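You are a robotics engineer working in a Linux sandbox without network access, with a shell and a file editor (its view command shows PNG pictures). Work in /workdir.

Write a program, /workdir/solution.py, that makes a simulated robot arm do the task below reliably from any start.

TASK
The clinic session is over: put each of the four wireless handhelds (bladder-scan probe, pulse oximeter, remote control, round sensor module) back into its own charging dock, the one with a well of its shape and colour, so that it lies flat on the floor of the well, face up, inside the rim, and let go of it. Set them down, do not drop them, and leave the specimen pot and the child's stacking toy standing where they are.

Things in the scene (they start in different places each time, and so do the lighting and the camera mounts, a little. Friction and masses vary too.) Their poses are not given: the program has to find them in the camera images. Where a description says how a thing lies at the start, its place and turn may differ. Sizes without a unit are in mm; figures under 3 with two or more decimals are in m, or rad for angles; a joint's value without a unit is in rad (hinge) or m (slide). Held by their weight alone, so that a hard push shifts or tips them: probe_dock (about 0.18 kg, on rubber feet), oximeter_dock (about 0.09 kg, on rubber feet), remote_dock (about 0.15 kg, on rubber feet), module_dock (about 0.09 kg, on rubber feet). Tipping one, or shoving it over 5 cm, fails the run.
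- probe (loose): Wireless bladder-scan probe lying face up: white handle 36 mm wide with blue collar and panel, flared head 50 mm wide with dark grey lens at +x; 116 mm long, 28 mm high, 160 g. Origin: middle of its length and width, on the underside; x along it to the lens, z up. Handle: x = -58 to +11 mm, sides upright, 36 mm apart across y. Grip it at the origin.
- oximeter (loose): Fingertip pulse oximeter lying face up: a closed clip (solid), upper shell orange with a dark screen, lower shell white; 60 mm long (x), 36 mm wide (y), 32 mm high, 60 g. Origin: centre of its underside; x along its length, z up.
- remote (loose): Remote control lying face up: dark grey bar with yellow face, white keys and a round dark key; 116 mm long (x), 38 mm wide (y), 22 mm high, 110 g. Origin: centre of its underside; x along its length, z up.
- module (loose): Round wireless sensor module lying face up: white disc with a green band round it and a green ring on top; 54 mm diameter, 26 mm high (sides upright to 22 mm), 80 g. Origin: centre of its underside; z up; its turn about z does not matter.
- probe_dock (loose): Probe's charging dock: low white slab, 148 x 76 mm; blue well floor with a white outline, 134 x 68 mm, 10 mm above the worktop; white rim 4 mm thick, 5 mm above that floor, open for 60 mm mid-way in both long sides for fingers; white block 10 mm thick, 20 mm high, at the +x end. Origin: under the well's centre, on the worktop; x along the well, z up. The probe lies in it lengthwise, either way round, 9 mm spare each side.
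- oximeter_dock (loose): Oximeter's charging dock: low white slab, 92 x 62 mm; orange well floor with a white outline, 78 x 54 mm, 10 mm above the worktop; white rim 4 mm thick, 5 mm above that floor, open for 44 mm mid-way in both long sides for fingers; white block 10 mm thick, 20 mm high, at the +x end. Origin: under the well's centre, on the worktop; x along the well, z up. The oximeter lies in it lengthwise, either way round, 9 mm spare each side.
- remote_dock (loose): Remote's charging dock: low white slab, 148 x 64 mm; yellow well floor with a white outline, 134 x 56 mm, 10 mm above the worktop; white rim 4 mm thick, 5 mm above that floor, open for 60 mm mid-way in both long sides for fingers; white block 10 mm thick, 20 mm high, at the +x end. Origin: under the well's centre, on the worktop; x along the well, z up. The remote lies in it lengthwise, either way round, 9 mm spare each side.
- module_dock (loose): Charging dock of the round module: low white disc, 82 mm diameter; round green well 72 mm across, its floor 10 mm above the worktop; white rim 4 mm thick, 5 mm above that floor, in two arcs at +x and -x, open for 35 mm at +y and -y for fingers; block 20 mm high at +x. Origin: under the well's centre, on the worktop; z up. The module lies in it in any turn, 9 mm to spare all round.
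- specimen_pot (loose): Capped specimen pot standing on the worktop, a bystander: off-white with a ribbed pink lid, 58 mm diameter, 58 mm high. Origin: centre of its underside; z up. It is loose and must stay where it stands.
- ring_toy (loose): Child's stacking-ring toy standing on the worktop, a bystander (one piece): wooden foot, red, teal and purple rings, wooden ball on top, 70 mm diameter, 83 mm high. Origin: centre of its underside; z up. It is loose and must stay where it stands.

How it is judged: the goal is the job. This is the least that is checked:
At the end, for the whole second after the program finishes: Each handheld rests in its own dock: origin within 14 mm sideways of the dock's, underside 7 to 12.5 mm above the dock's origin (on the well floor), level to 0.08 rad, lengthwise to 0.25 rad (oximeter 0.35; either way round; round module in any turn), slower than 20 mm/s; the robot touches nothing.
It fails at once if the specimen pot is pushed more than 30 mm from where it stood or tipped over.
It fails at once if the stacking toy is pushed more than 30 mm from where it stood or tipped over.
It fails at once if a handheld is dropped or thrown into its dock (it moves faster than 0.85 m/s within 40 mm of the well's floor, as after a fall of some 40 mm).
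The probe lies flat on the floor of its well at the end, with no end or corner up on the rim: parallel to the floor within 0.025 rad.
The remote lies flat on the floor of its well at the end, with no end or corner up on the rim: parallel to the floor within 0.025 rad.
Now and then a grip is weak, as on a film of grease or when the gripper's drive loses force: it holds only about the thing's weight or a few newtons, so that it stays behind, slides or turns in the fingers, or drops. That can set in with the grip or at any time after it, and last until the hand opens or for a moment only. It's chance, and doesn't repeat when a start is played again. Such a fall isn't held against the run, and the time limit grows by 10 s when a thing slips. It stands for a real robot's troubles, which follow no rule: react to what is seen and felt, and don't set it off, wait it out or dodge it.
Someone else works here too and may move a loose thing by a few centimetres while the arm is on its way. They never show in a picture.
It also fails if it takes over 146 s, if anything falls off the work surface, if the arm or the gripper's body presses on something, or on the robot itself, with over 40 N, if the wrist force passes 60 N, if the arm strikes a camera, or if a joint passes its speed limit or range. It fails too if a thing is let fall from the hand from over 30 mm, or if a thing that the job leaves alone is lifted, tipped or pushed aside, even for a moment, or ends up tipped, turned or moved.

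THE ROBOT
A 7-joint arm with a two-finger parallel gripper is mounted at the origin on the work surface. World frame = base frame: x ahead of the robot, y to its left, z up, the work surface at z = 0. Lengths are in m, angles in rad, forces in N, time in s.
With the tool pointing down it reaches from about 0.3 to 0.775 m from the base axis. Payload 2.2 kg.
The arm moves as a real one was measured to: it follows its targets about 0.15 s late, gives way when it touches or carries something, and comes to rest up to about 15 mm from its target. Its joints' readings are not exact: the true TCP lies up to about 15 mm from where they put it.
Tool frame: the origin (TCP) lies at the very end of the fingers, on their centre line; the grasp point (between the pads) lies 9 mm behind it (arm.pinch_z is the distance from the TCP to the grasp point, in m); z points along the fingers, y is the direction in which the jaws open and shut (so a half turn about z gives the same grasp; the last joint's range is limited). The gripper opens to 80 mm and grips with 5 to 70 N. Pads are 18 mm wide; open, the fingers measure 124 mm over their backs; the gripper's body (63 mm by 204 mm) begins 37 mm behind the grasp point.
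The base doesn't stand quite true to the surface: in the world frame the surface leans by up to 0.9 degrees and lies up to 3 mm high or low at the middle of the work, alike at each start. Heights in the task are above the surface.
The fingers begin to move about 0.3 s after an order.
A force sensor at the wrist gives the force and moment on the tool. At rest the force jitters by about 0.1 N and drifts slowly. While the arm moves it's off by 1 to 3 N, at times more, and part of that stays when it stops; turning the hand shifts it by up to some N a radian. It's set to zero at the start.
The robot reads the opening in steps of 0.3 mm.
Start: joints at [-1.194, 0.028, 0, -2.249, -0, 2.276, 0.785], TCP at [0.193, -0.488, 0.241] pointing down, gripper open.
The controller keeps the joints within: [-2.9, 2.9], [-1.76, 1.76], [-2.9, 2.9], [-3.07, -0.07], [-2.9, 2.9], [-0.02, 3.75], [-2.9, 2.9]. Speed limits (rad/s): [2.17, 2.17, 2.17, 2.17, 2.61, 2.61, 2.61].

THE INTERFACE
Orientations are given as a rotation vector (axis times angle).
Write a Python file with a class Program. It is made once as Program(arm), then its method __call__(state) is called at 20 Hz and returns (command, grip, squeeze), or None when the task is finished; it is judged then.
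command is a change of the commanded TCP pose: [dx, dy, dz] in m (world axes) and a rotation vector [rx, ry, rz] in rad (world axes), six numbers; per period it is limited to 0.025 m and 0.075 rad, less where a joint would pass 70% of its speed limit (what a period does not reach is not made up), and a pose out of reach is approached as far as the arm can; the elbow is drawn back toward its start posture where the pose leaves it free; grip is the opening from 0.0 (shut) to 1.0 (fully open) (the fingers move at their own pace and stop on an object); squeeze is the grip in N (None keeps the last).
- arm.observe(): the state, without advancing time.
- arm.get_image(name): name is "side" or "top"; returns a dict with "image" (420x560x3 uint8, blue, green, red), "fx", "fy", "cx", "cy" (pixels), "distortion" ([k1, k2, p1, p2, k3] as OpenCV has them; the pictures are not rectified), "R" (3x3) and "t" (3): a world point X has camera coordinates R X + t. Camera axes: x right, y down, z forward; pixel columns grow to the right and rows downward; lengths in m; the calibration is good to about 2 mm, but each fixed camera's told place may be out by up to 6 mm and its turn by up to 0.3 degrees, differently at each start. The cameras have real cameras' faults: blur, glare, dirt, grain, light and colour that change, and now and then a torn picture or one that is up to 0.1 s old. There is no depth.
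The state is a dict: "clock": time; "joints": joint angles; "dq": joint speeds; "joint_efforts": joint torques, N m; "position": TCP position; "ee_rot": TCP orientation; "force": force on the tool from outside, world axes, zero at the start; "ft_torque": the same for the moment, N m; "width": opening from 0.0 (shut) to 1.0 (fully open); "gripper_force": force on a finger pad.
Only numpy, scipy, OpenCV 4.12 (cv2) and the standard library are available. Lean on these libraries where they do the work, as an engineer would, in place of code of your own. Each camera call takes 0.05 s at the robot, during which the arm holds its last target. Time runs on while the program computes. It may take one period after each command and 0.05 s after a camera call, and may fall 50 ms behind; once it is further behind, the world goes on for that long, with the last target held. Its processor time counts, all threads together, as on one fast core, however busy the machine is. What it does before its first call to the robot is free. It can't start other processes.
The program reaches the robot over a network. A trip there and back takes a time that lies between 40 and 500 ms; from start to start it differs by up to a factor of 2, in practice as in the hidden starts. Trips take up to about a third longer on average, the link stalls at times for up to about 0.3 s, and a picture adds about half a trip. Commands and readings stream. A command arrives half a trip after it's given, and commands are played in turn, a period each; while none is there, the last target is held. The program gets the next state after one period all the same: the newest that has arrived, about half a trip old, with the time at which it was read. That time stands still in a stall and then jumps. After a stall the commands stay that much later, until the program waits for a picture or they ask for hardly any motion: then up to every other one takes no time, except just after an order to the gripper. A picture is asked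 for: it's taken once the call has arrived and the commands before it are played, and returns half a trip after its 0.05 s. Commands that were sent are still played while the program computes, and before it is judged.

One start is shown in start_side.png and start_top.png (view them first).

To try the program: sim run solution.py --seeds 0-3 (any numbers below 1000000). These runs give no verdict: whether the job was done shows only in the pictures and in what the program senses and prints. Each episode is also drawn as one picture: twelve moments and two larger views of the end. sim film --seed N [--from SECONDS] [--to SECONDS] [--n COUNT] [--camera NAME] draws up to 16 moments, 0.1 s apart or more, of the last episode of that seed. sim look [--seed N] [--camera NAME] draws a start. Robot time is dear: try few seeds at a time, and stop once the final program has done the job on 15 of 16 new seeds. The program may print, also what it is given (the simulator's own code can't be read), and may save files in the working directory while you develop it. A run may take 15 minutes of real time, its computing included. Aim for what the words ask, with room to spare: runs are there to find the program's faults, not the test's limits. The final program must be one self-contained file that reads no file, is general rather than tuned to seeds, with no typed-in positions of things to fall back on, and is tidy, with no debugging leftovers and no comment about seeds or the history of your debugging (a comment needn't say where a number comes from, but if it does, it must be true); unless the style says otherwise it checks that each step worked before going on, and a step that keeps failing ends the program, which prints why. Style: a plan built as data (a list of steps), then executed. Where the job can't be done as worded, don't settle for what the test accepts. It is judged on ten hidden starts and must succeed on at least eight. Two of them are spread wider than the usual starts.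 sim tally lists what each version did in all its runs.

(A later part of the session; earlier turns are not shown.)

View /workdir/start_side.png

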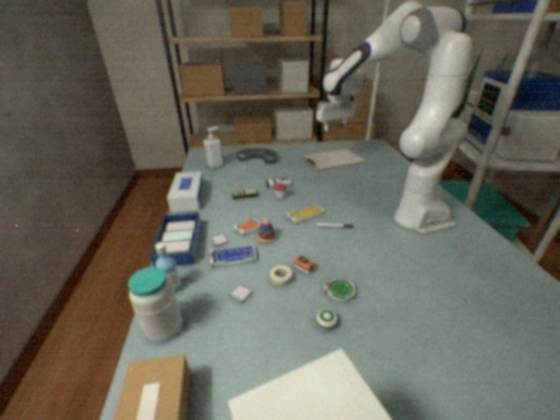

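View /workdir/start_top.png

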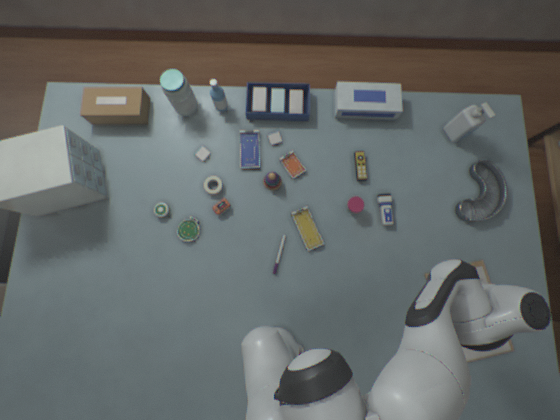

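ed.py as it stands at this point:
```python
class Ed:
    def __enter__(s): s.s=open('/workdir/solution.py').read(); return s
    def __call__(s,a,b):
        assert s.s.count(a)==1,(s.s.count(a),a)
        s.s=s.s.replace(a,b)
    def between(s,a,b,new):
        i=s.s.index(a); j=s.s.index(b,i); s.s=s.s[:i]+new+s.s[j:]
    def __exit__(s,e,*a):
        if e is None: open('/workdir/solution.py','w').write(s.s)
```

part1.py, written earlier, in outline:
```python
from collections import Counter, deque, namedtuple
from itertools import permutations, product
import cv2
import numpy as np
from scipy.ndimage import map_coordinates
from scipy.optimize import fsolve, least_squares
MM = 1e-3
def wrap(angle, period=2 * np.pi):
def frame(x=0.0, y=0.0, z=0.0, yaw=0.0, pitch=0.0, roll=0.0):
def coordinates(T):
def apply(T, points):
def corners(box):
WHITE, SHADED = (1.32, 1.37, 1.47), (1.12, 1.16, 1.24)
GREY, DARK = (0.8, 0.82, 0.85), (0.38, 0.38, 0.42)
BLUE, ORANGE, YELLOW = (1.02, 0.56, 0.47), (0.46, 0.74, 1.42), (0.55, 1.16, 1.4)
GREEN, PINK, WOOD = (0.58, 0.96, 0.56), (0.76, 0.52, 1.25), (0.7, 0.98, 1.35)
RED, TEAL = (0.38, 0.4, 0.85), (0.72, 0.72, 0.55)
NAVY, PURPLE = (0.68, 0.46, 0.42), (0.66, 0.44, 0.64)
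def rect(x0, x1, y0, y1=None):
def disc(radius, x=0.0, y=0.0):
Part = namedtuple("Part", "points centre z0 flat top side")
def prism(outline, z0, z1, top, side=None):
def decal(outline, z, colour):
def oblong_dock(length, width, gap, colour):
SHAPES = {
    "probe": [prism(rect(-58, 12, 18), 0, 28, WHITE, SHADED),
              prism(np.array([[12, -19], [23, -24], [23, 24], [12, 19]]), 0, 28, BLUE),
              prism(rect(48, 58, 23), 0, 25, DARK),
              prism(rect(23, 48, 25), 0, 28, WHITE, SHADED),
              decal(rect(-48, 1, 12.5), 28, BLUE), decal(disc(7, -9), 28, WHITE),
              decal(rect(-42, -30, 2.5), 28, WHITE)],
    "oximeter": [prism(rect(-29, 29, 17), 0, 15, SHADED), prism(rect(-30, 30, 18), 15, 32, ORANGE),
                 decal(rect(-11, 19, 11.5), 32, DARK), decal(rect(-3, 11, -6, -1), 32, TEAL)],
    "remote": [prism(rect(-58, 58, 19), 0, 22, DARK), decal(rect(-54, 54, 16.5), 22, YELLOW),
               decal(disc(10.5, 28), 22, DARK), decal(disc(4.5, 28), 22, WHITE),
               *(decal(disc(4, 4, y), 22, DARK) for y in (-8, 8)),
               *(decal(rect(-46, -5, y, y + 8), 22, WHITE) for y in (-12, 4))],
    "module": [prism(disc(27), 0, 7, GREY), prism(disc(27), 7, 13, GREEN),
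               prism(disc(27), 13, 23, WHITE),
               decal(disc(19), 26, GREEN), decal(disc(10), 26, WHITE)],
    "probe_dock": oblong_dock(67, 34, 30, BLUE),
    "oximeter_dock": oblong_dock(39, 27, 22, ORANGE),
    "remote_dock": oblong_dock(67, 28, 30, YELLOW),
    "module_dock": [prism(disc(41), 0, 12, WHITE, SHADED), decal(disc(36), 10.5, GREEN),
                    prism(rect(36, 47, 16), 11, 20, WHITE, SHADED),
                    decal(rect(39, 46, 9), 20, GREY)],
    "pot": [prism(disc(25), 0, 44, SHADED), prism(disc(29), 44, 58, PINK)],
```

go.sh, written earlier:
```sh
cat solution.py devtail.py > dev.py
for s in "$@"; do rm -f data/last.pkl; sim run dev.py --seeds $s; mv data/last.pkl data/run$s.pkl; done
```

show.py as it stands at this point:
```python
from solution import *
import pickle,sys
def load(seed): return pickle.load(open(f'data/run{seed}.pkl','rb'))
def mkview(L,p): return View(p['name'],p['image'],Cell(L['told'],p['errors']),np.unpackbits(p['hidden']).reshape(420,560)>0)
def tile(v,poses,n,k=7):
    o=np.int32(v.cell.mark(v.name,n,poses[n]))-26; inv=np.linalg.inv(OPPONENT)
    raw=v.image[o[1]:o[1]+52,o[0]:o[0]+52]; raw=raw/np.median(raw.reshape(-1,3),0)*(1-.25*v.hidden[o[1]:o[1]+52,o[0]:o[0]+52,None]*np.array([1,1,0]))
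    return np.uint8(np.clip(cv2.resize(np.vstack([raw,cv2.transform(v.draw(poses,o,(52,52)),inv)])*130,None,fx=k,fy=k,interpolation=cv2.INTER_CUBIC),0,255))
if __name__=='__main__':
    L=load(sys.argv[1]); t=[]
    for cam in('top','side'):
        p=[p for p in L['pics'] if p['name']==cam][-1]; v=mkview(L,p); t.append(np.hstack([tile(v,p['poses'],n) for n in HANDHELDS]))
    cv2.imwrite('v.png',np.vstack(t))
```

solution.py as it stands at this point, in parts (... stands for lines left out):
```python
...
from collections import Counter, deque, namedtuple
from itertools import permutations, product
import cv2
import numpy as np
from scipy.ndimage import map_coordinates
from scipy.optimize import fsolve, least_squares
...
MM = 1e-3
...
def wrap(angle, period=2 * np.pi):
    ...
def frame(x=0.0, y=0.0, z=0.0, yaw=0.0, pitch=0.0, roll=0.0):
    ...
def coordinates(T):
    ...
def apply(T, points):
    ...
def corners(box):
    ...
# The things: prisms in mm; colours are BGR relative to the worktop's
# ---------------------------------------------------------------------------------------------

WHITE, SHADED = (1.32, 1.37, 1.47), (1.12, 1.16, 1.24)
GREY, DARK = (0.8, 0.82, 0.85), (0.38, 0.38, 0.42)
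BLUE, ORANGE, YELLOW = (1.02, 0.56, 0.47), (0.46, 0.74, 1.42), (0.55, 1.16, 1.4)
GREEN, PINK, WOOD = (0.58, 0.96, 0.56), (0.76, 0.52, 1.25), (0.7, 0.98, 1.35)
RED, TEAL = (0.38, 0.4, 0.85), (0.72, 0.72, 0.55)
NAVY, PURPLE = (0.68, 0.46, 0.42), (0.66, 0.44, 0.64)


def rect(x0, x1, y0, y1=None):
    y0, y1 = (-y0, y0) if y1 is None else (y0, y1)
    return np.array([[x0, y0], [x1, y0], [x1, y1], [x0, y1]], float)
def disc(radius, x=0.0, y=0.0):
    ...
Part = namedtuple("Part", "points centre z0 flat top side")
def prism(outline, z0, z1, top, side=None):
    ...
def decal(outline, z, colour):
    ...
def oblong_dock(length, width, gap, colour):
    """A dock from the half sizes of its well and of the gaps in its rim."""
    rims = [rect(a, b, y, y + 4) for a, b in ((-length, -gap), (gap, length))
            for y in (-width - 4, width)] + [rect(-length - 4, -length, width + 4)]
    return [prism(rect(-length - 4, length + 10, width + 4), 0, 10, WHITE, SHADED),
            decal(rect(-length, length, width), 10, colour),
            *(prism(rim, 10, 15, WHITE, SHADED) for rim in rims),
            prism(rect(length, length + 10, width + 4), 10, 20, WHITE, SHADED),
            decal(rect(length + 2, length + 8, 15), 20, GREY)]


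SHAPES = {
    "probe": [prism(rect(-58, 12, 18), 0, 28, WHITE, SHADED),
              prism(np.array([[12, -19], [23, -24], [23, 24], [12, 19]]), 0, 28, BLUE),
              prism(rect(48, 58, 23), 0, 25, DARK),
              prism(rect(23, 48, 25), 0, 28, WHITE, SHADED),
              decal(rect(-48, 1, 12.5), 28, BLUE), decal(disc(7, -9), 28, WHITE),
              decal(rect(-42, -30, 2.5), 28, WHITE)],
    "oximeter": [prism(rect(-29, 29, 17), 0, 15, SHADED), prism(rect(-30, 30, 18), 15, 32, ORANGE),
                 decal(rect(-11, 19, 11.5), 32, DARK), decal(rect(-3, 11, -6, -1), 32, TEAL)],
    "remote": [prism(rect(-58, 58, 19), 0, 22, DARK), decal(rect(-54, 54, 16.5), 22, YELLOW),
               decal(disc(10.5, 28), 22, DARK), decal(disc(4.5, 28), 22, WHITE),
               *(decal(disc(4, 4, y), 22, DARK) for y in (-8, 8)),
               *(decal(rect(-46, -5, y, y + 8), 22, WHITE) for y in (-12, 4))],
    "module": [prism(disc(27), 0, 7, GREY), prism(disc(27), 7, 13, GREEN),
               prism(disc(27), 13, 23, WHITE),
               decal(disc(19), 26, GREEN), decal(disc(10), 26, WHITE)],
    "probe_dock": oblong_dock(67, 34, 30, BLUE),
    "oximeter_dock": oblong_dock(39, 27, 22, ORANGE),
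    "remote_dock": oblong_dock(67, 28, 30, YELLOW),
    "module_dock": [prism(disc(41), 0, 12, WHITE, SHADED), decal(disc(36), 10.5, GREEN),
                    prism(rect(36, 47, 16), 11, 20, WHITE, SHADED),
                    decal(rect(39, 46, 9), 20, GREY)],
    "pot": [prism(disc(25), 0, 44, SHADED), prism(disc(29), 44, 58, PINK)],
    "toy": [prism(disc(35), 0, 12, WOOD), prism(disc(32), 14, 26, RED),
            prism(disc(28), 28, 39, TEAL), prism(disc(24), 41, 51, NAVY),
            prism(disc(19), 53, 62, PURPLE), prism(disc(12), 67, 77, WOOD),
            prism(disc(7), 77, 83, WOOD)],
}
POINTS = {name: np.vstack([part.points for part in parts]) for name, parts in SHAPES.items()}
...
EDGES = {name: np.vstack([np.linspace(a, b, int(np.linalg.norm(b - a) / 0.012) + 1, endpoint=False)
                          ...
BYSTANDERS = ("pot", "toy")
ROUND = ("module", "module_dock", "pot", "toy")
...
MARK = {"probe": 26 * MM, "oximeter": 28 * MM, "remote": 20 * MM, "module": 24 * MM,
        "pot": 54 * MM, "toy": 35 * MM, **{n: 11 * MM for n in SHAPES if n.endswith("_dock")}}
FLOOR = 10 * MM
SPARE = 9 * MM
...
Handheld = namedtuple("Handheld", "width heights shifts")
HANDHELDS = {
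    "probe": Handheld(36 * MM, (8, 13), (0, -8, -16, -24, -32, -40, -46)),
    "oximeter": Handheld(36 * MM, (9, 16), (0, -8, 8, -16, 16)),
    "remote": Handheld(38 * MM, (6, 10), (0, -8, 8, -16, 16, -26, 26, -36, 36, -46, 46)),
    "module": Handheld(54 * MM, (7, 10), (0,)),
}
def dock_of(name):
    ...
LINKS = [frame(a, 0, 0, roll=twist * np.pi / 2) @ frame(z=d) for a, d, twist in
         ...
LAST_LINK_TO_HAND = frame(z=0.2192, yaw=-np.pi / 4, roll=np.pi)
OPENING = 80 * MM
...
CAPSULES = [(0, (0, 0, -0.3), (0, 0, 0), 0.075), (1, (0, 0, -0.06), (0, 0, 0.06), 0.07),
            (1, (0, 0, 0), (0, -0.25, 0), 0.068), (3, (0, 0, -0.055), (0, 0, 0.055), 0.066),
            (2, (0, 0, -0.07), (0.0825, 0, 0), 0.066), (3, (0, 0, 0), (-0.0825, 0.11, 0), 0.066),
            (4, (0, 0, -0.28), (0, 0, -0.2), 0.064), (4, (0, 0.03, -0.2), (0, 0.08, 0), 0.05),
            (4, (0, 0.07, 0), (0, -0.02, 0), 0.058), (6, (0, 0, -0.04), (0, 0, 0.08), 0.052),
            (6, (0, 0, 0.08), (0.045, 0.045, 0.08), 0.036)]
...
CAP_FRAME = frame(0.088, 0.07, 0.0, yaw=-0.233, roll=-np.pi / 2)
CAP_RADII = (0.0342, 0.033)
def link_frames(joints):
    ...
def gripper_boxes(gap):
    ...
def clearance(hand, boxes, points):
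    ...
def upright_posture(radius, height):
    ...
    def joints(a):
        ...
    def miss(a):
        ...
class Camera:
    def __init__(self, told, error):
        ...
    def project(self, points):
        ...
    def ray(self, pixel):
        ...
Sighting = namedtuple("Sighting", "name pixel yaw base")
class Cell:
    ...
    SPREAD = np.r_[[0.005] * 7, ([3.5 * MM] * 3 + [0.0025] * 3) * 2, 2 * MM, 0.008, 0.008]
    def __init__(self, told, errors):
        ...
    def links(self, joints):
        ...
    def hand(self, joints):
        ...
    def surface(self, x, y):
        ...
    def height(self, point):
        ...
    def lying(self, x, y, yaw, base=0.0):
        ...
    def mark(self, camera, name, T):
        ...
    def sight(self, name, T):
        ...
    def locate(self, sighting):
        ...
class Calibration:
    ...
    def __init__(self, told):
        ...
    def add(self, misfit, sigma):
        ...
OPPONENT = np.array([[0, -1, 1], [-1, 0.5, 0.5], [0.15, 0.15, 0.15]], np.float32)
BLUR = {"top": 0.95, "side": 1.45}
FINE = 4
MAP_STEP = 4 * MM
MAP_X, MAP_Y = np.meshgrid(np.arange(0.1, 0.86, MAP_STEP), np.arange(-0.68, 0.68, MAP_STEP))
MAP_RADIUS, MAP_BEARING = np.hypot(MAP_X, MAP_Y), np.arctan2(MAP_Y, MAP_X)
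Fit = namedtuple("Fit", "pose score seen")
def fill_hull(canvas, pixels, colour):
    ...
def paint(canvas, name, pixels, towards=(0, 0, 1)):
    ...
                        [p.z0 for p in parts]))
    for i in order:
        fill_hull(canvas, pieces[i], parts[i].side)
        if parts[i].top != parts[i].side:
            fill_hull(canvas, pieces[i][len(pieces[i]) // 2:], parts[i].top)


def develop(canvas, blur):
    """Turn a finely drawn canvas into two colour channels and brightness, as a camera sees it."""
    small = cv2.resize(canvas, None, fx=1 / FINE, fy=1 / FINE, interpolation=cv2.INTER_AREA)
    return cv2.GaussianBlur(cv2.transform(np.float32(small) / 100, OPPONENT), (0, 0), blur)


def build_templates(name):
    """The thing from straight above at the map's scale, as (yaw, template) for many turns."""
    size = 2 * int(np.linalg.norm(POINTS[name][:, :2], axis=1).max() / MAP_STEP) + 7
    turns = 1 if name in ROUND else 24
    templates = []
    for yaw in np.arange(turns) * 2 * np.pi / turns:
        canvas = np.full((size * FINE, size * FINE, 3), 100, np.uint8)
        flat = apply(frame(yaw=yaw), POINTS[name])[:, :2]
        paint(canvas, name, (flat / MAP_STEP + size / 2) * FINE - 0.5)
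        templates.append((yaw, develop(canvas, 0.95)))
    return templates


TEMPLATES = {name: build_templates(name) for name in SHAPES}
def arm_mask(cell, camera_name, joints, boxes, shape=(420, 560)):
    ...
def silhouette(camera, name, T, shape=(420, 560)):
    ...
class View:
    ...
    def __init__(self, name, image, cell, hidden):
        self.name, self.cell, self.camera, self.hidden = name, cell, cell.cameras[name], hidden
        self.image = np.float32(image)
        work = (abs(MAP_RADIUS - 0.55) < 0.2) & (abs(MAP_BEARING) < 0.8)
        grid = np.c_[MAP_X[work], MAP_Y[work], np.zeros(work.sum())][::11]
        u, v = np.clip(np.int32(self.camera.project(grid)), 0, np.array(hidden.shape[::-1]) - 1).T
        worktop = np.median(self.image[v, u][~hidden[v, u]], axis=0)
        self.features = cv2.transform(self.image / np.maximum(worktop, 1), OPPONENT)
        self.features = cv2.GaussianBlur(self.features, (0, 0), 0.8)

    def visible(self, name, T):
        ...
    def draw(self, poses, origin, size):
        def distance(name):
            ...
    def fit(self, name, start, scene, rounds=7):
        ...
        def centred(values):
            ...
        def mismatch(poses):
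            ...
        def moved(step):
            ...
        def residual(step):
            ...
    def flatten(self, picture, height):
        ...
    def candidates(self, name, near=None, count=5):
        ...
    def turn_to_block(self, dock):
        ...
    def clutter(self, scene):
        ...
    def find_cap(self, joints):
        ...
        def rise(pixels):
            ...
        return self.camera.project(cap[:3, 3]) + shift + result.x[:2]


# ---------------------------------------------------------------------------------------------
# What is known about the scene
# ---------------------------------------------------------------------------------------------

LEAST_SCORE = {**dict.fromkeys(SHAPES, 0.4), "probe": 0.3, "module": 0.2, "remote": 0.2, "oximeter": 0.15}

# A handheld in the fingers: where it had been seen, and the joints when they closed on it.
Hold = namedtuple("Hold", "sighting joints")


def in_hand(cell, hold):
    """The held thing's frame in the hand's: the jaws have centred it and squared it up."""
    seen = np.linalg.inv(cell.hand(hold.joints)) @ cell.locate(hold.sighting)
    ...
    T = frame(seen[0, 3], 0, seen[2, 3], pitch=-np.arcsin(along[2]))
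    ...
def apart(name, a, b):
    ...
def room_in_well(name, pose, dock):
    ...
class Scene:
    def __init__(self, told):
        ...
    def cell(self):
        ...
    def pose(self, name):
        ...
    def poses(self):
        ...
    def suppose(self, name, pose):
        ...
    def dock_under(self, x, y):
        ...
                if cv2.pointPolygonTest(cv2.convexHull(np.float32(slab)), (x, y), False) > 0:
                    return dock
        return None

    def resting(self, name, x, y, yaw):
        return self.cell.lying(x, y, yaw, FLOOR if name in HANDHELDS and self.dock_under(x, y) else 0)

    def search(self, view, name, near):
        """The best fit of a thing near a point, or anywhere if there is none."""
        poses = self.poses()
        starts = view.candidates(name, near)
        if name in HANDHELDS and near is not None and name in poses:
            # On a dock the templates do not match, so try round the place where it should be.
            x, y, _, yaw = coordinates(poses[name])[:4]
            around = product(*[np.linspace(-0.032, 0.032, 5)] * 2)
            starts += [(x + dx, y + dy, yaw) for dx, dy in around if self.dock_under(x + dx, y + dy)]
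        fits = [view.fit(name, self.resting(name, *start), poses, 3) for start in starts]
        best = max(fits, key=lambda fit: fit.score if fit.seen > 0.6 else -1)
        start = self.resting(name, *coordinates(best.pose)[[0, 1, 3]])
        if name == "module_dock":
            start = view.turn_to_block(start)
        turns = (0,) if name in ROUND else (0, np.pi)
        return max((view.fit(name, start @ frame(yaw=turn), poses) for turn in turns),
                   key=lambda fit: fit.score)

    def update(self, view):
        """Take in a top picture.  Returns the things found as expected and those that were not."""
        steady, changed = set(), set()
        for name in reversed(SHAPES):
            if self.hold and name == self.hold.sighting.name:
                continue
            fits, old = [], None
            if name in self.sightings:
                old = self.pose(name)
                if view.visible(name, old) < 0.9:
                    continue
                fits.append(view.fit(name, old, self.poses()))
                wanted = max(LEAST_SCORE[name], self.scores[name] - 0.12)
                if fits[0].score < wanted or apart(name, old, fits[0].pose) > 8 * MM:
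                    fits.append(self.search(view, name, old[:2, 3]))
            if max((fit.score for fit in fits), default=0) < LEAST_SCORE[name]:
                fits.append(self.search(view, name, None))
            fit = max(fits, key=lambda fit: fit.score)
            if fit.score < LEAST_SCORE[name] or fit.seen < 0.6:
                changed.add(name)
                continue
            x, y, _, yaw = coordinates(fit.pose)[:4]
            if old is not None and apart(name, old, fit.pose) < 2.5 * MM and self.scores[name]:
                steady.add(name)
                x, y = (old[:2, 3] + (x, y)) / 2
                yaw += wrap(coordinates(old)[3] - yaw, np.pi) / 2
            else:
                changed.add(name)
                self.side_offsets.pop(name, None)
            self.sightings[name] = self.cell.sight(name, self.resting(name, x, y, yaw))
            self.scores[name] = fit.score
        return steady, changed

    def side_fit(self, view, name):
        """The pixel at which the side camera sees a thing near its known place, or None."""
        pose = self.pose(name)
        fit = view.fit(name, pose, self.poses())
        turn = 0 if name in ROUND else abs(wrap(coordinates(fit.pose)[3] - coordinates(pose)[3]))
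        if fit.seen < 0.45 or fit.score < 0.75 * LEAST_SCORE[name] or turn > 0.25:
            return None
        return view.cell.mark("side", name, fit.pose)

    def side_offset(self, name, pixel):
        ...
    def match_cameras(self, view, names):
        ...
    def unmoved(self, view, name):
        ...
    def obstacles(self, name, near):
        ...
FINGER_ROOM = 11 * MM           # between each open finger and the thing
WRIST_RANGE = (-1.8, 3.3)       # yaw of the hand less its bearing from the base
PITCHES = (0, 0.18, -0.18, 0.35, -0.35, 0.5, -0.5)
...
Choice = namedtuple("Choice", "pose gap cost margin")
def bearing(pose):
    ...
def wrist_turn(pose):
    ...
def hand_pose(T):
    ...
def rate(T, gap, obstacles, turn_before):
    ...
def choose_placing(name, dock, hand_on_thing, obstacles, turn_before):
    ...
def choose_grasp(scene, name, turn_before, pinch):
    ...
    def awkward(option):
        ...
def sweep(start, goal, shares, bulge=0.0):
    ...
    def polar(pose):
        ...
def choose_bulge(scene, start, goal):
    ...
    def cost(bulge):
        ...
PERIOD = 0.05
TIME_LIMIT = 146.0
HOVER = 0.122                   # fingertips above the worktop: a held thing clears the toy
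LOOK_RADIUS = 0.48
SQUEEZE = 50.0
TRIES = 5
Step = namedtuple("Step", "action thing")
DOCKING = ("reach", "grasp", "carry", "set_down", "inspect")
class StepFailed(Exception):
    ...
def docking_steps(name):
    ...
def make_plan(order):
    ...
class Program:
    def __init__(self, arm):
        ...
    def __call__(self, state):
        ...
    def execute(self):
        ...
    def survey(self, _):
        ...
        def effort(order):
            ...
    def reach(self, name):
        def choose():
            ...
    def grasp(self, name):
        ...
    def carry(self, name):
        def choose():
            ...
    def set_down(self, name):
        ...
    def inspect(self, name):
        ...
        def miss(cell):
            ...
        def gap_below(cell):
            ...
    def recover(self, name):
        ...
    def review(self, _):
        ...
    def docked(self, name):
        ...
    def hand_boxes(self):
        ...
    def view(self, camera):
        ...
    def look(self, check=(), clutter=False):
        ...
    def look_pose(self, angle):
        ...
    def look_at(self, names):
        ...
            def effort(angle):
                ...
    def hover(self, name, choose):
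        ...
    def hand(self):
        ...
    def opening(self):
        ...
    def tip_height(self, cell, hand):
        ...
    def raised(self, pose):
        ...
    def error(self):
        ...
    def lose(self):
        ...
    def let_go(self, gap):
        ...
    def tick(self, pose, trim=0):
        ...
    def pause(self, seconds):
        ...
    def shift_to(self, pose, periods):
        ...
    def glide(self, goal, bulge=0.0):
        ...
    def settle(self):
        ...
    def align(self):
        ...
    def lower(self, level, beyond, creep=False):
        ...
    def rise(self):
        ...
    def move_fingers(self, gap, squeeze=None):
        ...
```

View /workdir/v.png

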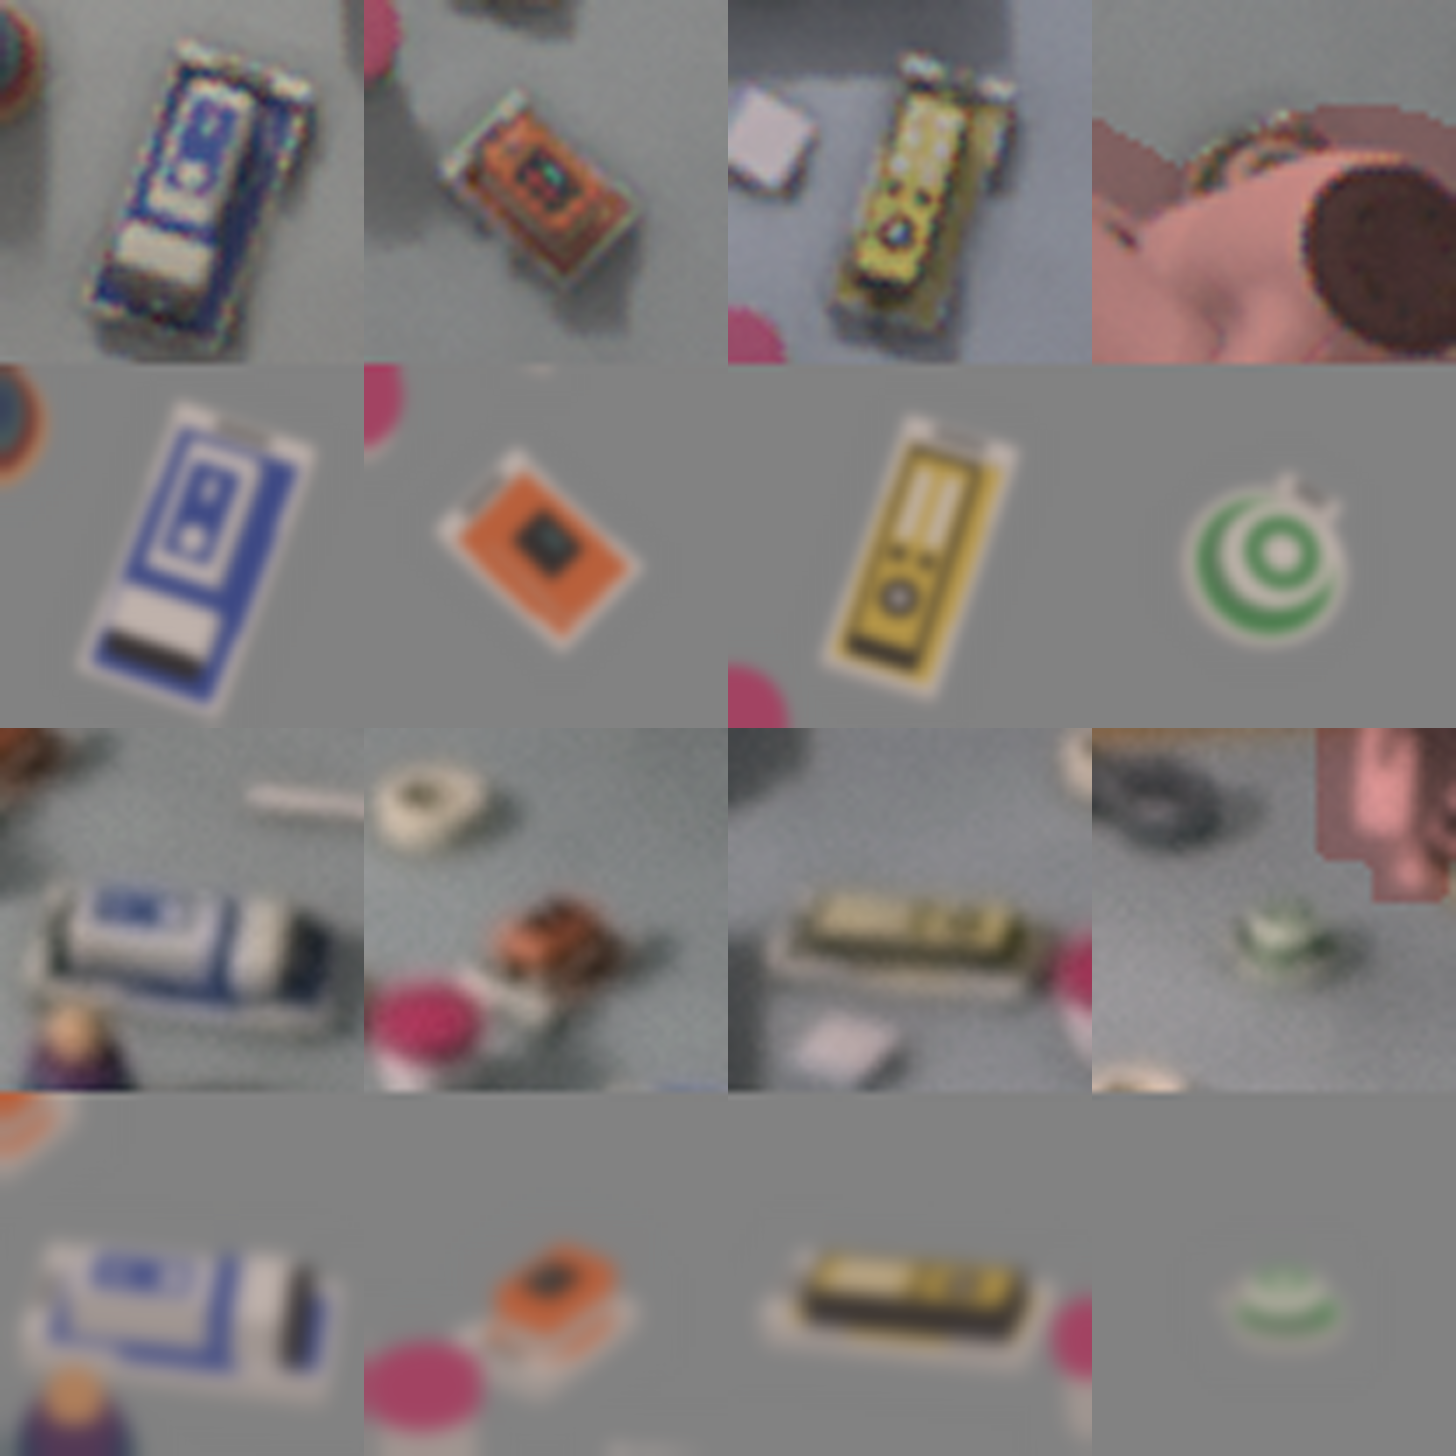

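```bash
cd /workdir; cp solution.py v1.py; python3 - <<'E'
from ed import Ed
with Ed() as r:
    r.between('def develop(','def build_templates','''def to_features(picture, blur):
    """Two colour channels that shadows hardly change, and brightness."""
    features = cv2.GaussianBlur(cv2.transform(picture, OPPONENT), (0, 0), blur)
    features[..., :2] /= 0.1 + 2 * features[..., 2:]
    return features


def develop(canvas, blur):
    """The features of a finely drawn canvas, as a camera would see it."""
    small = cv2.resize(canvas, None, fx=1 / FINE, fy=1 / FINE, interpolation=cv2.INTER_AREA)
    return to_features(np.float32(small) / 100, blur)


''')
    r('''cv2.transform(self.image / np.maximum(worktop, 1), OPPONENT)
        self.features = cv2.GaussianBlur(self.features, (0, 0), 0.8)''','to_features(self.image / np.maximum(worktop, 1), 0.8)')
E
cat > bench.py <<'E'
import sys,importlib,pickle,numpy as np
S=importlib.import_module(sys.argv[1]); globals().update(vars(S))
R={}
for seed in sys.argv[2:]:
    L=pickle.load(open(f'data/run{seed}.pkl','rb')); cell=Cell(L['told'],L['errors']); tops=[p for p in L['pics'] if p['name']=='top']
    for k,sg,_,_,cl,t in L['obs']:
        if k!='miss': continue
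        n=cl['name']; hold=Hold(Sighting(*cl['hold'][0]),cl['hold'][1]); exp=cell.hand(cl['leaving'])@in_hand(cell,hold); exp=cell.lying(*coordinates(exp)[[0,1,3]],FLOOR)
        empty=None; rows=[]
        for p in tops[1:]:
            v=View('top',p['image'],cell,np.unpackbits(p['hidden']).reshape(420,560)>0); c0=Cell(L['told'],p['errors'])
            P={m:cell.locate(c0.sight(m,T)) for m,T in p['poses'].items()}; d=dock_of(n)
            if d not in P or v.visible(d,P[d])<.97: continue
            if p['st']['clock']<t-3:
                if n not in P or np.linalg.norm((P[n]-P[d])[:2,3])>.04: empty=v.fit(d,v.fit(d,P[d],P).pose,P).pose
            elif len(rows)<4 and empty is not None:
                P[n]=exp;P[d]=empty
                for i in range(2): fd=v.fit(d,P[d],P);P[d]=fd.pose; f=v.fit(n,P[n],P);P[n]=f.pose
                fl=v.fit(n,P[n]@frame(yaw=np.pi),P)
                rows.append(np.r_[(fd.pose-empty)[:2,3]*1e3,fd.score,(f.pose-exp)[:2,3]*1e3,coordinates(np.linalg.inv(exp)@f.pose)[3],f.score,fl.score])
        if rows: R.setdefault(n,[]).append(np.mean(rows,0))
np.set_printoptions(suppress=True,linewidth=150)
for n,r in R.items(): print(n); print(np.round(r,2))
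E
python3 bench.py v1 1; python3 bench.py solution 1; sed -i 's/from part1/from solution/' tv.py; python3 tv.py 2>&1 | grep -v rep | cut -c1-190
```

```text
probe
[[ 0.51  0.26  0.64 -0.2   0.54  0.02  0.67  0.04]]
remote
[[ 1.62  0.43  0.75 -0.74  0.63  0.01  0.24 -0.27]]
oximeter
[[3.28 0.98 0.76 1.8  1.43 0.   0.16 0.2 ]]
module
[[ 0.11 -0.23  0.53  1.42  1.36  0.    0.42  0.42]]
probe
[[ 0.37  0.19  0.72 -0.28  0.85  0.01  0.74  0.18]]
remote
[[ 0.06  0.64  0.82 -0.1   1.58  0.03  0.38 -0.56]]
oximeter
[[ 1.33  0.07  0.85  2.61  1.03 -0.02  0.32  0.37]]
module
[[0.46 0.1  0.57 1.1  1.44 0.   0.49 0.49]]
[ WARN:0@27.374] global loadsave.cpp:1063 imwrite_ Unsupported depth image for selected encoder is fallbacked to CV_8U.
0 2.77  toyy 0.79/0.15 pott 0.96/0.49 modk 0.75/0.75 remk 0.92/0.91 oxik 0.94/0.94 prok 0.85/0.85 mode 0.58/0.00 reme 0.91/0.58 oxir 0.81/0.74 proe 0.66/0.31 [0.0, 0.76, 0.23, -0.13, 1.84]
   side [0.85 0.94 0.84 0.96 0.96 0.94 0.67 0.9  0.93 0.52] 0.0,0.6 0.5,0.2 -0.0,0.5 -0.2,-0.3 -0.1,-0.2 -0.1,-0.2 -0.1,0.2 -0.1,-0.3 0.5,-0.0 -0.2,-0.4 [-0.     -0.0066  0.0062] [534.489929
1 1.86  toyy 0.78/0.11 pott 0.96/0.48 modk 0.83/0.83 remk 0.93/0.92 oxik 0.96/0.96 prok 0.89/0.89 mode 0.71/0.07 reme 0.86/0.57 oxir 0.81/0.77 proe 0.84/0.33 [0.0, -0.36, 0.76, -0.38, 0.19]
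   side [0.82 0.92 0.88 0.74 0.88 0.93 0.63 0.84 0.72 0.39] -0.2,1.8 0.4,0.1 0.2,0.2 -1.0,-0.2 -0.2,-0.5 0.2,-0.1 0.0,0.0 0.2,0.0 0.1,-0.2 0.1,0.3 [ 0.0002 -0.0072  0.0012] [529.76224511 299
2 1.84  toyy 0.77/0.09 pott 0.95/0.40 modk 0.71/0.71 remk 0.92/0.92 oxik 0.93/0.93 prok 0.81/0.81 mode 0.48/-0.86 reme 0.85/0.55 oxir 0.75/0.71 proe 0.64/0.22 [0.0, 0.31, 0.44, -0.5, 2.57]
   side [0.85 0.95 0.84 0.97 0.97 0.9  0.68 0.9  0.77 0.77] -0.5,0.7 0.2,0.2 -0.2,0.3 0.2,-0.3 0.1,-0.2 0.1,-0.2 -0.1,-0.1 0.5,-0.3 -0.1,-0.5 -0.2,0.2 [-0.0005  0.0035  0.0018] [533.62304688
3 1.86  toyy 0.74/0.13 pott 0.98/0.45 modk 0.82/0.81 remk 0.93/0.93 oxik 0.94/0.94 prok 0.82/0.83 mode 0.75/-2.08 reme 0.87/0.53 oxir 0.79/0.76 proe 0.71/0.28 [0.0, 0.44, -0.3, -0.33, -0.62]
   side [0.82 0.92 0.86 0.8  0.97 0.92 0.73 0.85 0.78 0.55] -0.6,1.4 -0.1,0.2 0.2,0.1 0.7,-0.1 -0.2,0.0 -0.0,0.2 -0.4,0.0 0.4,-1.0 0.2,-0.5 -0.2,0.0 [-0.0002 -0.     -0.0034] [532.72385854 3
4 1.79  toyy 0.82/0.04 pott 0.97/0.46 modk 0.79/0.79 remk 0.95/0.95 oxik 0.94/0.94 prok 0.84/0.85 mode 0.50/0.00 reme 0.89/0.58 oxir 0.83/0.79 proe 0.65/0.30 [0.0, 0.73, -0.58, 0.17, 0.04]
   side [0.76 0.84 0.75 0.95 0.93 0.5  0.67 0.84 0.47 0.6 ] -0.3,0.7 0.6,0.4 -0.4,-0.0 0.3,0.1 -0.2,0.0 0.0,-0.1 -0.3,-0.2 0.4,-1.3 -0.0,-3.3 0.3,-0.0 [-0.0006  0.0042  0.0052] [518.94612027
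5 1.81  toyy 0.75/0.05 pott 0.97/0.57 modk 0.84/0.84 remk 0.94/0.95 oxik 0.96/0.95 prok 0.84/0.84 mode 0.65/0.00 reme 0.84/0.55 oxir 0.80/0.75 proe 0.70/0.30 [0.0, -2.51, -0.7, -0.71, -1.23]
   side [0.82 0.91 0.52 0.95 0.95 0.9  0.71 0.87 0.82 0.5 ] -0.7,1.3 -0.1,0.1 0.3,-0.2 -0.1,-0.2 0.4,0.1 0.6,-0.1 -0.1,0.2 -0.1,-0.4 -0.0,-0.3 -0.2,0.2 [-0.0002 -0.0055  0.0056] [537.7095863
6 1.77  toyy 0.81/0.13 pott 0.97/0.42 modk 0.79/0.79 remk 0.92/0.92 oxik 0.94/0.94 prok 0.84/0.84 mode 0.63/-0.22 reme 0.86/0.52 oxir 0.76/0.71 proe 0.67/0.31 [0.0, 0.6, -0.01, -0.11, -2.01]
   side [0.82 0.92 0.85 0.9  0.96 0.94 0.37 0.87 0.9  0.19] -0.3,0.5 -0.1,0.5 0.0,0.0 -0.2,-0.1 -0.4,-0.2 -0.1,-0.2 -0.4,-0.1 0.4,-0.2 0.5,-0.0 1.4,-0.1 [-0.0004  0.0018 -0.0046] [524.749727
7 1.88  toyy 0.83/0.12 pott 0.98/0.52 modk 0.79/0.79 remk 0.95/0.94 oxik 0.95/0.95 prok 0.90/0.90 mode 0.71/0.00 reme 0.83/0.41 oxir 0.78/0.77 proe 0.76/0.26 [0.0, 0.67, -0.71, 0.78, 2.75]
   side [0.86 0.95 0.88 0.97 0.94 0.93 0.72 0.88 0.92 0.79] -0.5,0.4 0.1,0.1 0.1,0.2 -0.4,0.0 0.2,-0.4 0.3,-0.1 -0.2,0.3 0.1,-0.4 0.2,-0.3 0.0,0.1 [-0.0002 -0.0047 -0.0001] [529.31977657 337
8 1.85  toyy 0.80/0.09 pott 0.98/0.45 modk 0.87/0.87 remk 0.94/0.94 oxik 0.95/0.95 prok 0.83/0.83 mode 0.70/0.00 reme 0.88/0.56 oxir 0.77/0.69 proe 0.68/0.00 [0.0, 2.97, -0.34, -2.91, -1.18]
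   side [0.83 0.93 0.87 0.93 0.97 0.91 0.68 0.94 0.76 0.12] -0.5,0.7 0.1,0.2 0.1,-0.2 0.2,-0.5 0.3,-0.3 -0.3,0.4 -0.2,-0.1 0.3,-0.1 0.3,-0.1 -0.5,0.1 [ 0.0005 -0.0047  0.0005] [535.32242699 
9 1.86  toyy 0.77/0.10 pott 0.96/0.43 modk 0.84/0.85 remk 0.91/0.93 oxik 0.92/0.91 prok 0.80/0.80 mode 0.57/-0.22 reme 0.82/0.52 oxir 0.73/0.63 proe 0.70/0.23 [0.0, -3.05, 0.77, 0.38, 2.74]
   side [0.8  0.93 0.4  0.95 0.96 0.92 0.7  0.85 0.87 0.23] -0.6,0.8 0.2,-0.0 -0.7,-0.2 0.0,0.3 -0.2,-0.4 -0.2,-0.3 0.4,-0.2 0.1,-0.2 0.6,-0.0 0.3,0.2 [-0.0007 -0.0017  0.0045] [528.86763679
10 1.95  toyy 0.81/0.14 pott 0.98/0.50 modk 0.73/0.69 remk 0.93/0.93 oxik 0.95/0.94 prok 0.88/0.89 mode 0.62/-1.22 reme 0.88/0.52 oxir 0.82/0.73 proe 0.76/0.30 [0.0, 0.17, 0.75, -2.49, 0.5]
   side [0.68 0.91 0.83 0.78 0.96 0.91 0.72 0.86 0.92 0.68] 0.2,0.7 0.1,-0.1 -0.0,0.3 -0.5,-0.2 0.2,-0.5 -0.4,-0.0 -0.2,-0.1 0.0,-0.3 0.1,0.0 0.4,0.1 [-0.0007 -0.0057  0.0031] [514.30850155 
11 1.91  toyy 0.73/0.07 pott 0.98/0.47 modk 0.80/0.80 remk 0.93/0.92 oxik 0.95/0.95 prok 0.91/0.92 mode 0.69/0.08 reme 0.87/0.57 oxir 0.83/0.76 proe 0.74/0.32 [0.0, 0.49, 0.02, 0.09, 0.79]
   side [0.75 0.91 0.9  0.95 0.91 0.95 0.77 0.94 0.9  0.74] -0.3,0.8 0.0,0.5 -0.1,0.3 0.2,-0.2 -0.2,-0.3 0.3,-0.1 -0.0,0.0 0.0,-0.2 -0.1,0.0 0.4,-0.4 [-0.0001 -0.0058  0.0041] [523.68285033
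```

```bash
cd /workdir; python3 - <<'E'
from ed import Ed
with Ed() as r:
    r('''decal(rect(-11, 19, 11.5), 32, DARK), decal(rect(-3, 11, -6, -1), 32, TEAL)],''','''decal(rect(-10, 18.5, 11), 32, DARK), decal(disc(3.5, -20), 32, GREY),
                 decal(rect(-4, 12, 1, 6), 32, CYAN), decal(rect(-4, 12, -6, -1), 32, RED)],''')
    r('RED, TEAL = (0.38, 0.4, 0.85), (0.72, 0.72, 0.55)','RED, TEAL, CYAN = (0.38, 0.4, 0.85), (0.72, 0.72, 0.55), (0.9, 0.9, 0.5)')
    r.between('LEAST_SCORE = {','# A handheld in the fingers','''LEAST_SCORE = {**dict.fromkeys(SHAPES, 0.4), "module": 0.33, "module_dock": 0.33, "pot": 0.65}

''')
    r('''    def search(self, view''','''    def least_score(self, name, pose):
        """A handheld stands out less from a dock of its own colour than from the worktop."""
        return LEAST_SCORE[name] * (0.4 if self.cell.height(pose[:3, 3]) > FLOOR / 2 else 1)

    def search(self, view''')
    r('''        turns = (0,) if name in ROUND else (0, np.pi)
        return max(''','''        turns = (0,) if name in ROUND else (0, np.pi)
        if name == "oximeter" and name in poses and self.dock_under(*start[:2, 3]):
            # Orange on orange, its ends look alike: take it to lie the way round it was.
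            turns = (0 if start[:3, 0] @ poses[name][:3, 0] > 0 else np.pi,)
        return max(''')
    r('''                wanted = max(LEAST_SCORE[name], self.scores[name] - 0.12)''','''                wanted = max(self.least_score(name, old), self.scores[name] - 0.15)''')
    r('''            if max((fit.score for fit in fits), default=0) < LEAST_SCORE[name]:
                fits.append(self.search(view, name, None))
            fit = max(fits, key=lambda fit: fit.score)
            if fit.score < LEAST_SCORE[name] or fit.seen < 0.6:
                changed.add(name)
                continue
''','''            if not any(self.credible(name, fit) for fit in fits):
                fits.append(self.search(view, name, None))
            fits = [fit for fit in fits if self.credible(name, fit)]
            if not fits:
                changed.add(name)
                continue
            fit = max(fits, key=lambda fit: fit.score)
''')
    r('''    def update(self, view''','''    def credible(self, name, fit):
        return fit.seen > 0.6 and fit.score > self.least_score(name, fit.pose)

    def update(self, view''')
    r('fit.score < 0.75 * LEAST_SCORE[name]','fit.score < 0.7 * self.least_score(name, pose)')
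E
python3 bench.py solution 1; python3 tv.py 2>&1 | grep -o 'oxir [^ ]*' | tr '\n' ' '; bash go.sh 2 4 9
```

```text
probe
[[ 0.37  0.19  0.72 -0.28  0.85  0.01  0.74  0.18]]
remote
[[ 0.06  0.64  0.82 -0.1   1.58  0.03  0.38 -0.56]]
oximeter
[[ 1.46  0.24  0.9   1.55  1.53 -0.03  0.54  0.19]]
module
[[0.46 0.1  0.57 1.1  1.44 0.   0.49 0.49]]
oxir 0.91/0.69 oxir 0.87/0.71 oxir 0.84/0.65 oxir 0.87/0.69 oxir 0.89/0.74 oxir 0.87/0.69 oxir 0.88/0.67 oxir 0.89/0.71 oxir 0.86/0.65 oxir 0.83/0.57 oxir 0.90/0.70 oxir 0.92/0.71 seed 2: ran (127.04 s, 5.79 s of it while the program computed)
  peaks (forces smoothed over 0.04 s; joint_speed as a share of its limit): {'wrist_N': 8.59, 'joint_speed': 0.59}; upsets: ['probe was moved 19 mm at 22.1 s']
  printed:
       5.5 grasp remote [ 0.35 -0.32] [-0.  0.  6.] 0.0 margin 200
       8.5     lower True dz 4.9 err [  0.   0.   3.  -3. -10.]
       8.5     touch [4.7] -> [0.1]
      15.9 set_down remote [ 0.53  0.   -0.01  0.  ] margin 81
      18.8     lower True dz 0.3 err [-1.  0.  4.  2. -5.]
      23.4     changed [('remote', [0.0, 3.0], 0.33, ''), ('remote_dock', [1.0, 0.0], 0.77, '')] cpu 0.05
      23.6     miss [0.1 3.  2.1] -> [-0.1  1.8  2. ]
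      23.6     docked remote room 4.9 [0.9 2.3] 0.03 0.3 0.79
      23.6     gap_below [0.1] -> [0.1]
      26.2     side doubts probe 0.79 1.0 [-5.6 -1.5]
      28.3     changed [('probe', [17.0, -9.0], 0.65, '')] cpu 0.18
      31.2 grasp probe [0.38 0.23] [-2. -0.  9.] -0.18 margin 17
      34.2     lower True dz -0.4 err [ 0. -1. -4.  2. 23.]
      34.2     touch [-0.6] -> [-0.1]
      41.0 set_down probe [ 0.48  0.43 -0.18  0.  ] margin 44
      43.5     lower True dz 2.4 err [-3. -2. -3. -2. -5.]
      47.7     changed [('probe_dock', [0.0, 1.0], 0.6, ''), ('probe', [0.0, 4.0], 0.67, '')] cpu 0.06
      48.0     miss [ 0.2  3.8 -2.8] -> [-0.3  1.9 -2.4]
      48.0     docked probe room 0.8 [0.8 6.3] -0.041 0.67 0.67
    48.0 s: inspect probe failed: it does not lie clear of the rim
      51.2 grasp probe [0.48 0.44] [0. 0. 8.] -0.0 margin 40
      53.3     lower False dz 10.3 err [-1. -1. -2. -1.  2.]
      57.8 set_down probe [0.48 0.43 0.   0.  ] margin 35
      60.3     lower True dz -0.2 err [-2. -1. -4.  1. -4.]
      64.4     changed [('probe_dock', [1.0, 1.0], 0.46, ''), ('probe', [3.0, 7.0], 0.6, '')] cpu 0.08
      64.8     miss [ 3.3  6.4 -3.3] -> [ 2.5  4.9 -3. ]
      64.8     docked probe room 1.0 [0.8 7.5] -0.01 0.62 0.64
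    64.8 s: inspect probe failed: it does not lie clear of the rim
      68.0 grasp probe [0.48 0.44] [0. 0. 8.] -0.0 margin 39
      70.1     lower False dz 4.8 err [ 0. -1.  5.  4. -4.]
      73.7 set_down probe [ 0.48  0.43 -0.    0.  ] margin 36
      75.7     lower True dz 5.3 err [ 0. -1. -5.  2. 10.]
      79.8     changed [('probe_dock', [0.0, 1.0], 0.51, ''), ('probe', [3.0, 4.0], 0.6, '')] cpu 0.08
      80.1     miss [ 3.   3.7 -1.5] -> [ 2.3  2.6 -1.3]
      80.1     docked probe room 3.3 [1.  5.2] -0.011 0.6 0.6
      80.1     gap_below [5.1] -> [5.1]
      83.1 grasp oximeter [0.65 0.23] [ 0. -0.  9.] -0.0 margin 29
      85.8     lower True dz 1.2 err [-2. -0.  5. -3. -7.]
      85.8     touch [1.2] -> [-0.]
      93.3 set_down oximeter [ 0.45 -0.14 -0.   -0.  ] margin 200
      96.4     lower True dz 0.3 err [-0. -1. -5.  5.  6.]
     100.6     changed [('oximeter_dock', [1.0, -0.0], 0.85, ''), ('oximeter', [-2.0, 1.0], 0.59, '')] cpu 0.10
     101.0     changed [('oximeter', [1.0, -0.0], 0.45, '')] cpu 0.10
     101.4     changed [('oximeter', [-1.0, 0.0], 0.49, '')] cpu 0.06
     103.2     miss [-2.   0.6 12.7] -> [-1.4  0.3 12.6]
     103.2     docked oximeter room 2.1 [-1.8  2.6] 0.15 0.5 0.86
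     103.2     gap_below [0.1] -> [0.1]
     106.7 grasp module [ 0.65 -0.1 ] [0. 0. 7.] 0.0 margin 105
     109.9     lower True dz -0.8 err [ -0.   1.   5.   0. -15.]
     109.9     touch [-0.8] -> [-0.3]
     115.9     changed [('oximeter', [1.0, -0.0], 0.54, '')] cpu 0.07
     116.2     changed [('oximeter', [0.0, 0.0], 0.61, '')] cpu 0.06
     116.6     changed [('oximeter', [-1.0, -0.0], 0.49, '')] cpu 0.14
     116.9 set_down module [ 0.5  -0.31  0.   -0.  ] margin 200
     119.7     lower True dz 1.2 err [-1.  0. -4.  4. -1.]
     124.0     changed [('module_dock', [-1.0, 0.0], 0.36, ''), ('module', [-0.0, -1.0], 0.4, '')] cpu 0.08
     124.3     miss [-0.1 -0.8  0. ] -> [-0.1 -0.8  0. ]
     124.3     docked module room 6.7 [-0.3 -2.3] 0.001 0.39 0.38
     124.3     gap_below [1.] -> [0.9]
     125.4     docked probe room 4.4 [1.  3.7] -0.019 0.62 0.62
     125.4     docked oximeter room 6.4 [-1.4  2.3] -0.01 0.53 0.86
     125.4     docked remote room 5.5 [1.8 1.8] 0.03 0.36 0.81
     125.4     docked module room 6.7 [-0.2 -2.3] 0.001 0.33 0.35
    125.4 s: all four handhelds are in their docks.
    cal [-0.0, 1.5, 1.1, 0.7, 1.4, 1.1, 0.3, 0.2, -1.0, 0.3, 0.1, -0.8, 0.3, -0.9, 1.3, 0.2, -1.6, -1.0, -0.0, 0.5, 0.3, 0.2]
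seed 2 drawn, picture: /workdir/pics/film_18_2.png
1 run
seed 4: ran (96.38 s, 5.62 s of it while the program computed)
  peaks (forces smoothed over 0.04 s; joint_speed as a share of its limit): {'wrist_N': 12.16, 'joint_speed': 0.64}
  printed:
       8.1 grasp remote [ 0.38 -0.28] [-0.  0.  6.] -0.0 margin 108
      11.1     lower True dz 2.7 err [ 0.  0.  3. -2. -5.]
      11.1     touch [2.7] -> [-0.]
      16.7 set_down remote [ 0.42 -0.13 -0.01  0.  ] margin 37
      19.7     lower True dz -0.4 err [-1.  0.  3.  2.  2.]
      23.6     changed [('remote_dock', [1.0, -0.0], 0.82, ''), ('remote', [-0.0, 1.0], 0.37, '')] cpu 0.06
      23.9     miss [-0.3  0.5  1.2] -> [-0.   0.3  1. ]
      23.9     docked remote room 8.2 [ 0.3 -0.2] 0.01 0.38 0.82
      23.9     gap_below [-0.4] -> [-0.3]
      26.4     side doubts oximeter 0.66 1.0 [0.4 2. ]
      30.4     side doubts oximeter 0.65 1.0 [0.2 1.8]
      30.6 grasp oximeter [ 0.58 -0.09] [ 0. -0.  9.] 0.0 margin 54
      33.5     lower True dz -0.6 err [-0.  1.  5. -0. -7.]
      33.5     touch [-0.6] -> [-0.1]
      43.0 set_down oximeter [ 0.41  0.36 -0.   -0.  ] margin 200
      45.8     lower True dz -0.3 err [-2. -1. -1.  1. -2.]
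      50.1     changed [('oximeter', [1.0, -2.0], 0.54, ''), ('oximeter_dock', [-1.0, 0.0], 0.8, '')] cpu 0.07
      50.4     miss [ 0.9 -2.3  3.4] -> [ 0.9 -1.8  3.1]
      50.4     docked oximeter room 4.8 [-3.1 -1.4] 0.059 0.54 0.81
      50.4     gap_below [-0.1] -> [-0.]
      52.9 grasp module [0.58 0.3 ] [-0.  0.  7.] 0.0 margin 200
      56.0     lower True dz -0.0 err [-0. -0.  0.  1.  0.]
      56.0     touch [-0.1] -> [-0.]
      63.7 set_down module [0.61 0.12 0.   0.  ] margin 27
      66.4     lower True dz 0.9 err [-1. -0.  0.  1.  0.]
      70.4     changed [('module', [-4.0, 1.0], 0.42, ''), ('module_dock', [0.0, 0.0], 0.0, 'LOST')] cpu 0.17
      70.9     changed [('module_dock', [-0.0, -2.0], 0.35, '')] cpu 0.03
      71.1     miss [-3.3  0.7  0. ] -> [-1.7  0.7  0. ]
      71.1     docked module room 5.3 [-1.9  3.2] 0.6 0.41 0.35
      71.1     gap_below [0.8] -> [0.8]
      74.0 grasp probe [0.44 0.  ] [-21.  -0.  10.] -0.35 margin 104
      77.5     lower True dz -1.5 err [ 0.  1.  2.  2. -5.]
      77.5     touch [-1.6] -> [-0.9]
      86.7 set_down probe [ 0.53 -0.34 -0.37  0.  ] margin 15
      89.0     lower True dz 1.0 err [-2.  1. -5.  6.  6.]
      93.4     changed [('probe', [1.0, -2.0], 0.7, ''), ('probe_dock', [0.0, -0.0], 0.63, '')] cpu 0.07
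      93.7     miss [ 1.3 -1.6  3.5] -> [ 1.2 -1.2  3.2]
      93.7     docked probe room 5.8 [ 2.6 -2.7] 0.027 0.69 0.67
      93.7     gap_below [0.8] -> [0.7]
      94.7     docked probe room 5.9 [ 2.6 -2.6] 0.026 0.7 0.67
      94.7     docked oximeter room 5.3 [-2.9 -1.1] 0.049 0.56 0.82
      94.7     docked remote room 8.3 [-0.  -0.3] 0.005 0.4 0.83
      94.7     docked module room 5.0 [-1.7  3.6] 0.6 0.41 0.37
    94.7 s: all four handhelds are in their docks.
    cal [-0.1, 1.4, 0.4, -1.0, 0.1, 0.4, -1.0, -0.2, 0.7, 0.5, -0.6, -0.0, 1.2, -0.1, 0.4, 0.9, -0.9, -0.7, -0.6, -0.9, -0.1, 0.3]
seed 4 drawn, picture: /workdir/pics/film_19_4.png
1 run
seed 9: ran (97.18 s, 4.1 s of it while the program computed)
  peaks (forces smoothed over 0.04 s; joint_speed as a share of its limit): {'wrist_N': 10.59, 'joint_speed': 0.68}; upsets: ['probe was moved 22 mm at 4.9 s']
  printed:
       7.3 grasp oximeter [ 0.44 -0.1 ] [0. 0. 9.] -0.0 margin 28
      10.4     lower True dz 2.0 err [ 0.  0.  5. -1. -8.]
      10.4     touch [1.9] -> [0.]
      18.3     changed [('probe', [-19.0, -11.0], 0.71, '')] cpu 0.29
      19.1 set_down oximeter [ 0.57  0.3  -0.01  0.  ] margin 200
      22.0     lower True dz 1.3 err [-3. -2. -1.  1. -2.]
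      26.4     changed [('oximeter_dock', [-0.0, 0.0], 0.84, ''), ('oximeter', [-2.0, 2.0], 0.67, '')] cpu 0.10
      26.9     miss [-1.9  2.2  6.2] -> [-1.2  1.   6.1]
      26.9     docked oximeter room 4.2 [3.7 1.3] 0.067 0.69 0.87
      26.9     gap_below [2.1] -> [1.3]
      31.6 grasp module [ 0.39 -0.33] [0. 0. 7.] 0.0 margin 84
      34.7     lower True dz 1.0 err [-0. -1. -2.  3.  6.]
      34.7     touch [0.8] -> [-0.]
      40.8 set_down module [ 0.54 -0.39 -0.01  0.  ] margin 31
      43.5     lower True dz 0.8 err [-3.  2.  2.  2. -3.]
      47.8     changed [('module', [2.0, 2.0], 0.42, ''), ('module_dock', [-2.0, -0.0], 0.44, '')] cpu 0.09
      48.2     miss [1.6 2.6 0. ] -> [1.5 1.6 0. ]
      48.2     docked module room 3.3 [ 5.7 -0.4] 0.003 0.33 0.49
      48.2     gap_below [0.6] -> [0.5]
      51.9     side doubts pot 0.81 0.04 [ 0.2 -1.1]
      57.4     side doubts pot 0.78 0.03 [ 0.3 -1.3]
      57.6 grasp probe [ 0.56 -0.09] [-4.  0. 17.] -0.5 margin 11
      59.8     lower False dz 7.5 err [-3.  1.  0.  5. -5.]
      67.1 set_down probe [ 0.65  0.17 -0.5   0.  ] margin 30
      69.4     lower True dz 0.7 err [-3. -1. -1.  1.  1.]
      73.7     changed [('probe', [0.0, -0.0], 0.58, ''), ('probe_dock', [-0.0, 0.0], 0.56, '')] cpu 0.07
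      74.1     miss [ 0.2 -0.  -0.7] -> [ 0.2 -0.  -0.6]
      74.1     docked probe room 5.2 [ 3.6 -0.8] -0.015 0.58 0.59
      74.1     gap_below [0.6] -> [0.5]
      76.5 grasp remote [ 0.44 -0.01] [ 0. -0.  6.] -0.0 margin 120
      79.5     lower True dz -0.1 err [-0. -0. -4.  0.  3.]
      79.5     touch [-0.2] -> [-0.1]
      87.0 set_down remote [ 0.3   0.31 -0.01  0.  ] margin 200
      90.0     lower True dz 1.2 err [-0. -0.  1.  4.  0.]
      94.1     changed [('remote_dock', [2.0, 1.0], 0.76, ''), ('remote', [-1.0, 0.0], 0.43, '')] cpu 0.12
      94.5     miss [-0.8  0.7 -0.9] -> [-0.6  0.3 -0.8]
      94.5     docked remote room 7.1 [-1.8 -0.1] 0.003 0.41 0.76
      94.5     gap_below [1.] -> [0.8]
      95.6     docked probe room 5.3 [ 3.5 -0.5] -0.014 0.6 0.6
      95.6     docked oximeter room 4.3 [3.9 1.8] 0.046 0.7 0.87
      95.6     docked remote room 7.1 [-1.8 -0.1] -0.004 0.42 0.76
      95.6     docked module room 3.8 [ 5.2 -0.1] 0.003 0.49 0.56
    95.6 s: all four handhelds are in their docks.
    cal [0.3, 1.7, 0.5, -0.5, 0.9, 0.1, -0.1, -0.6, -1.6, 0.3, 0.1, -0.3, 1.0, -0.2, 1.6, 0.2, -1.2, -0.6, -0.3, -1.0, -0.3, 0.1]
seed 9 drawn, picture: /workdir/pics/film_20_9.png
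1 run
```

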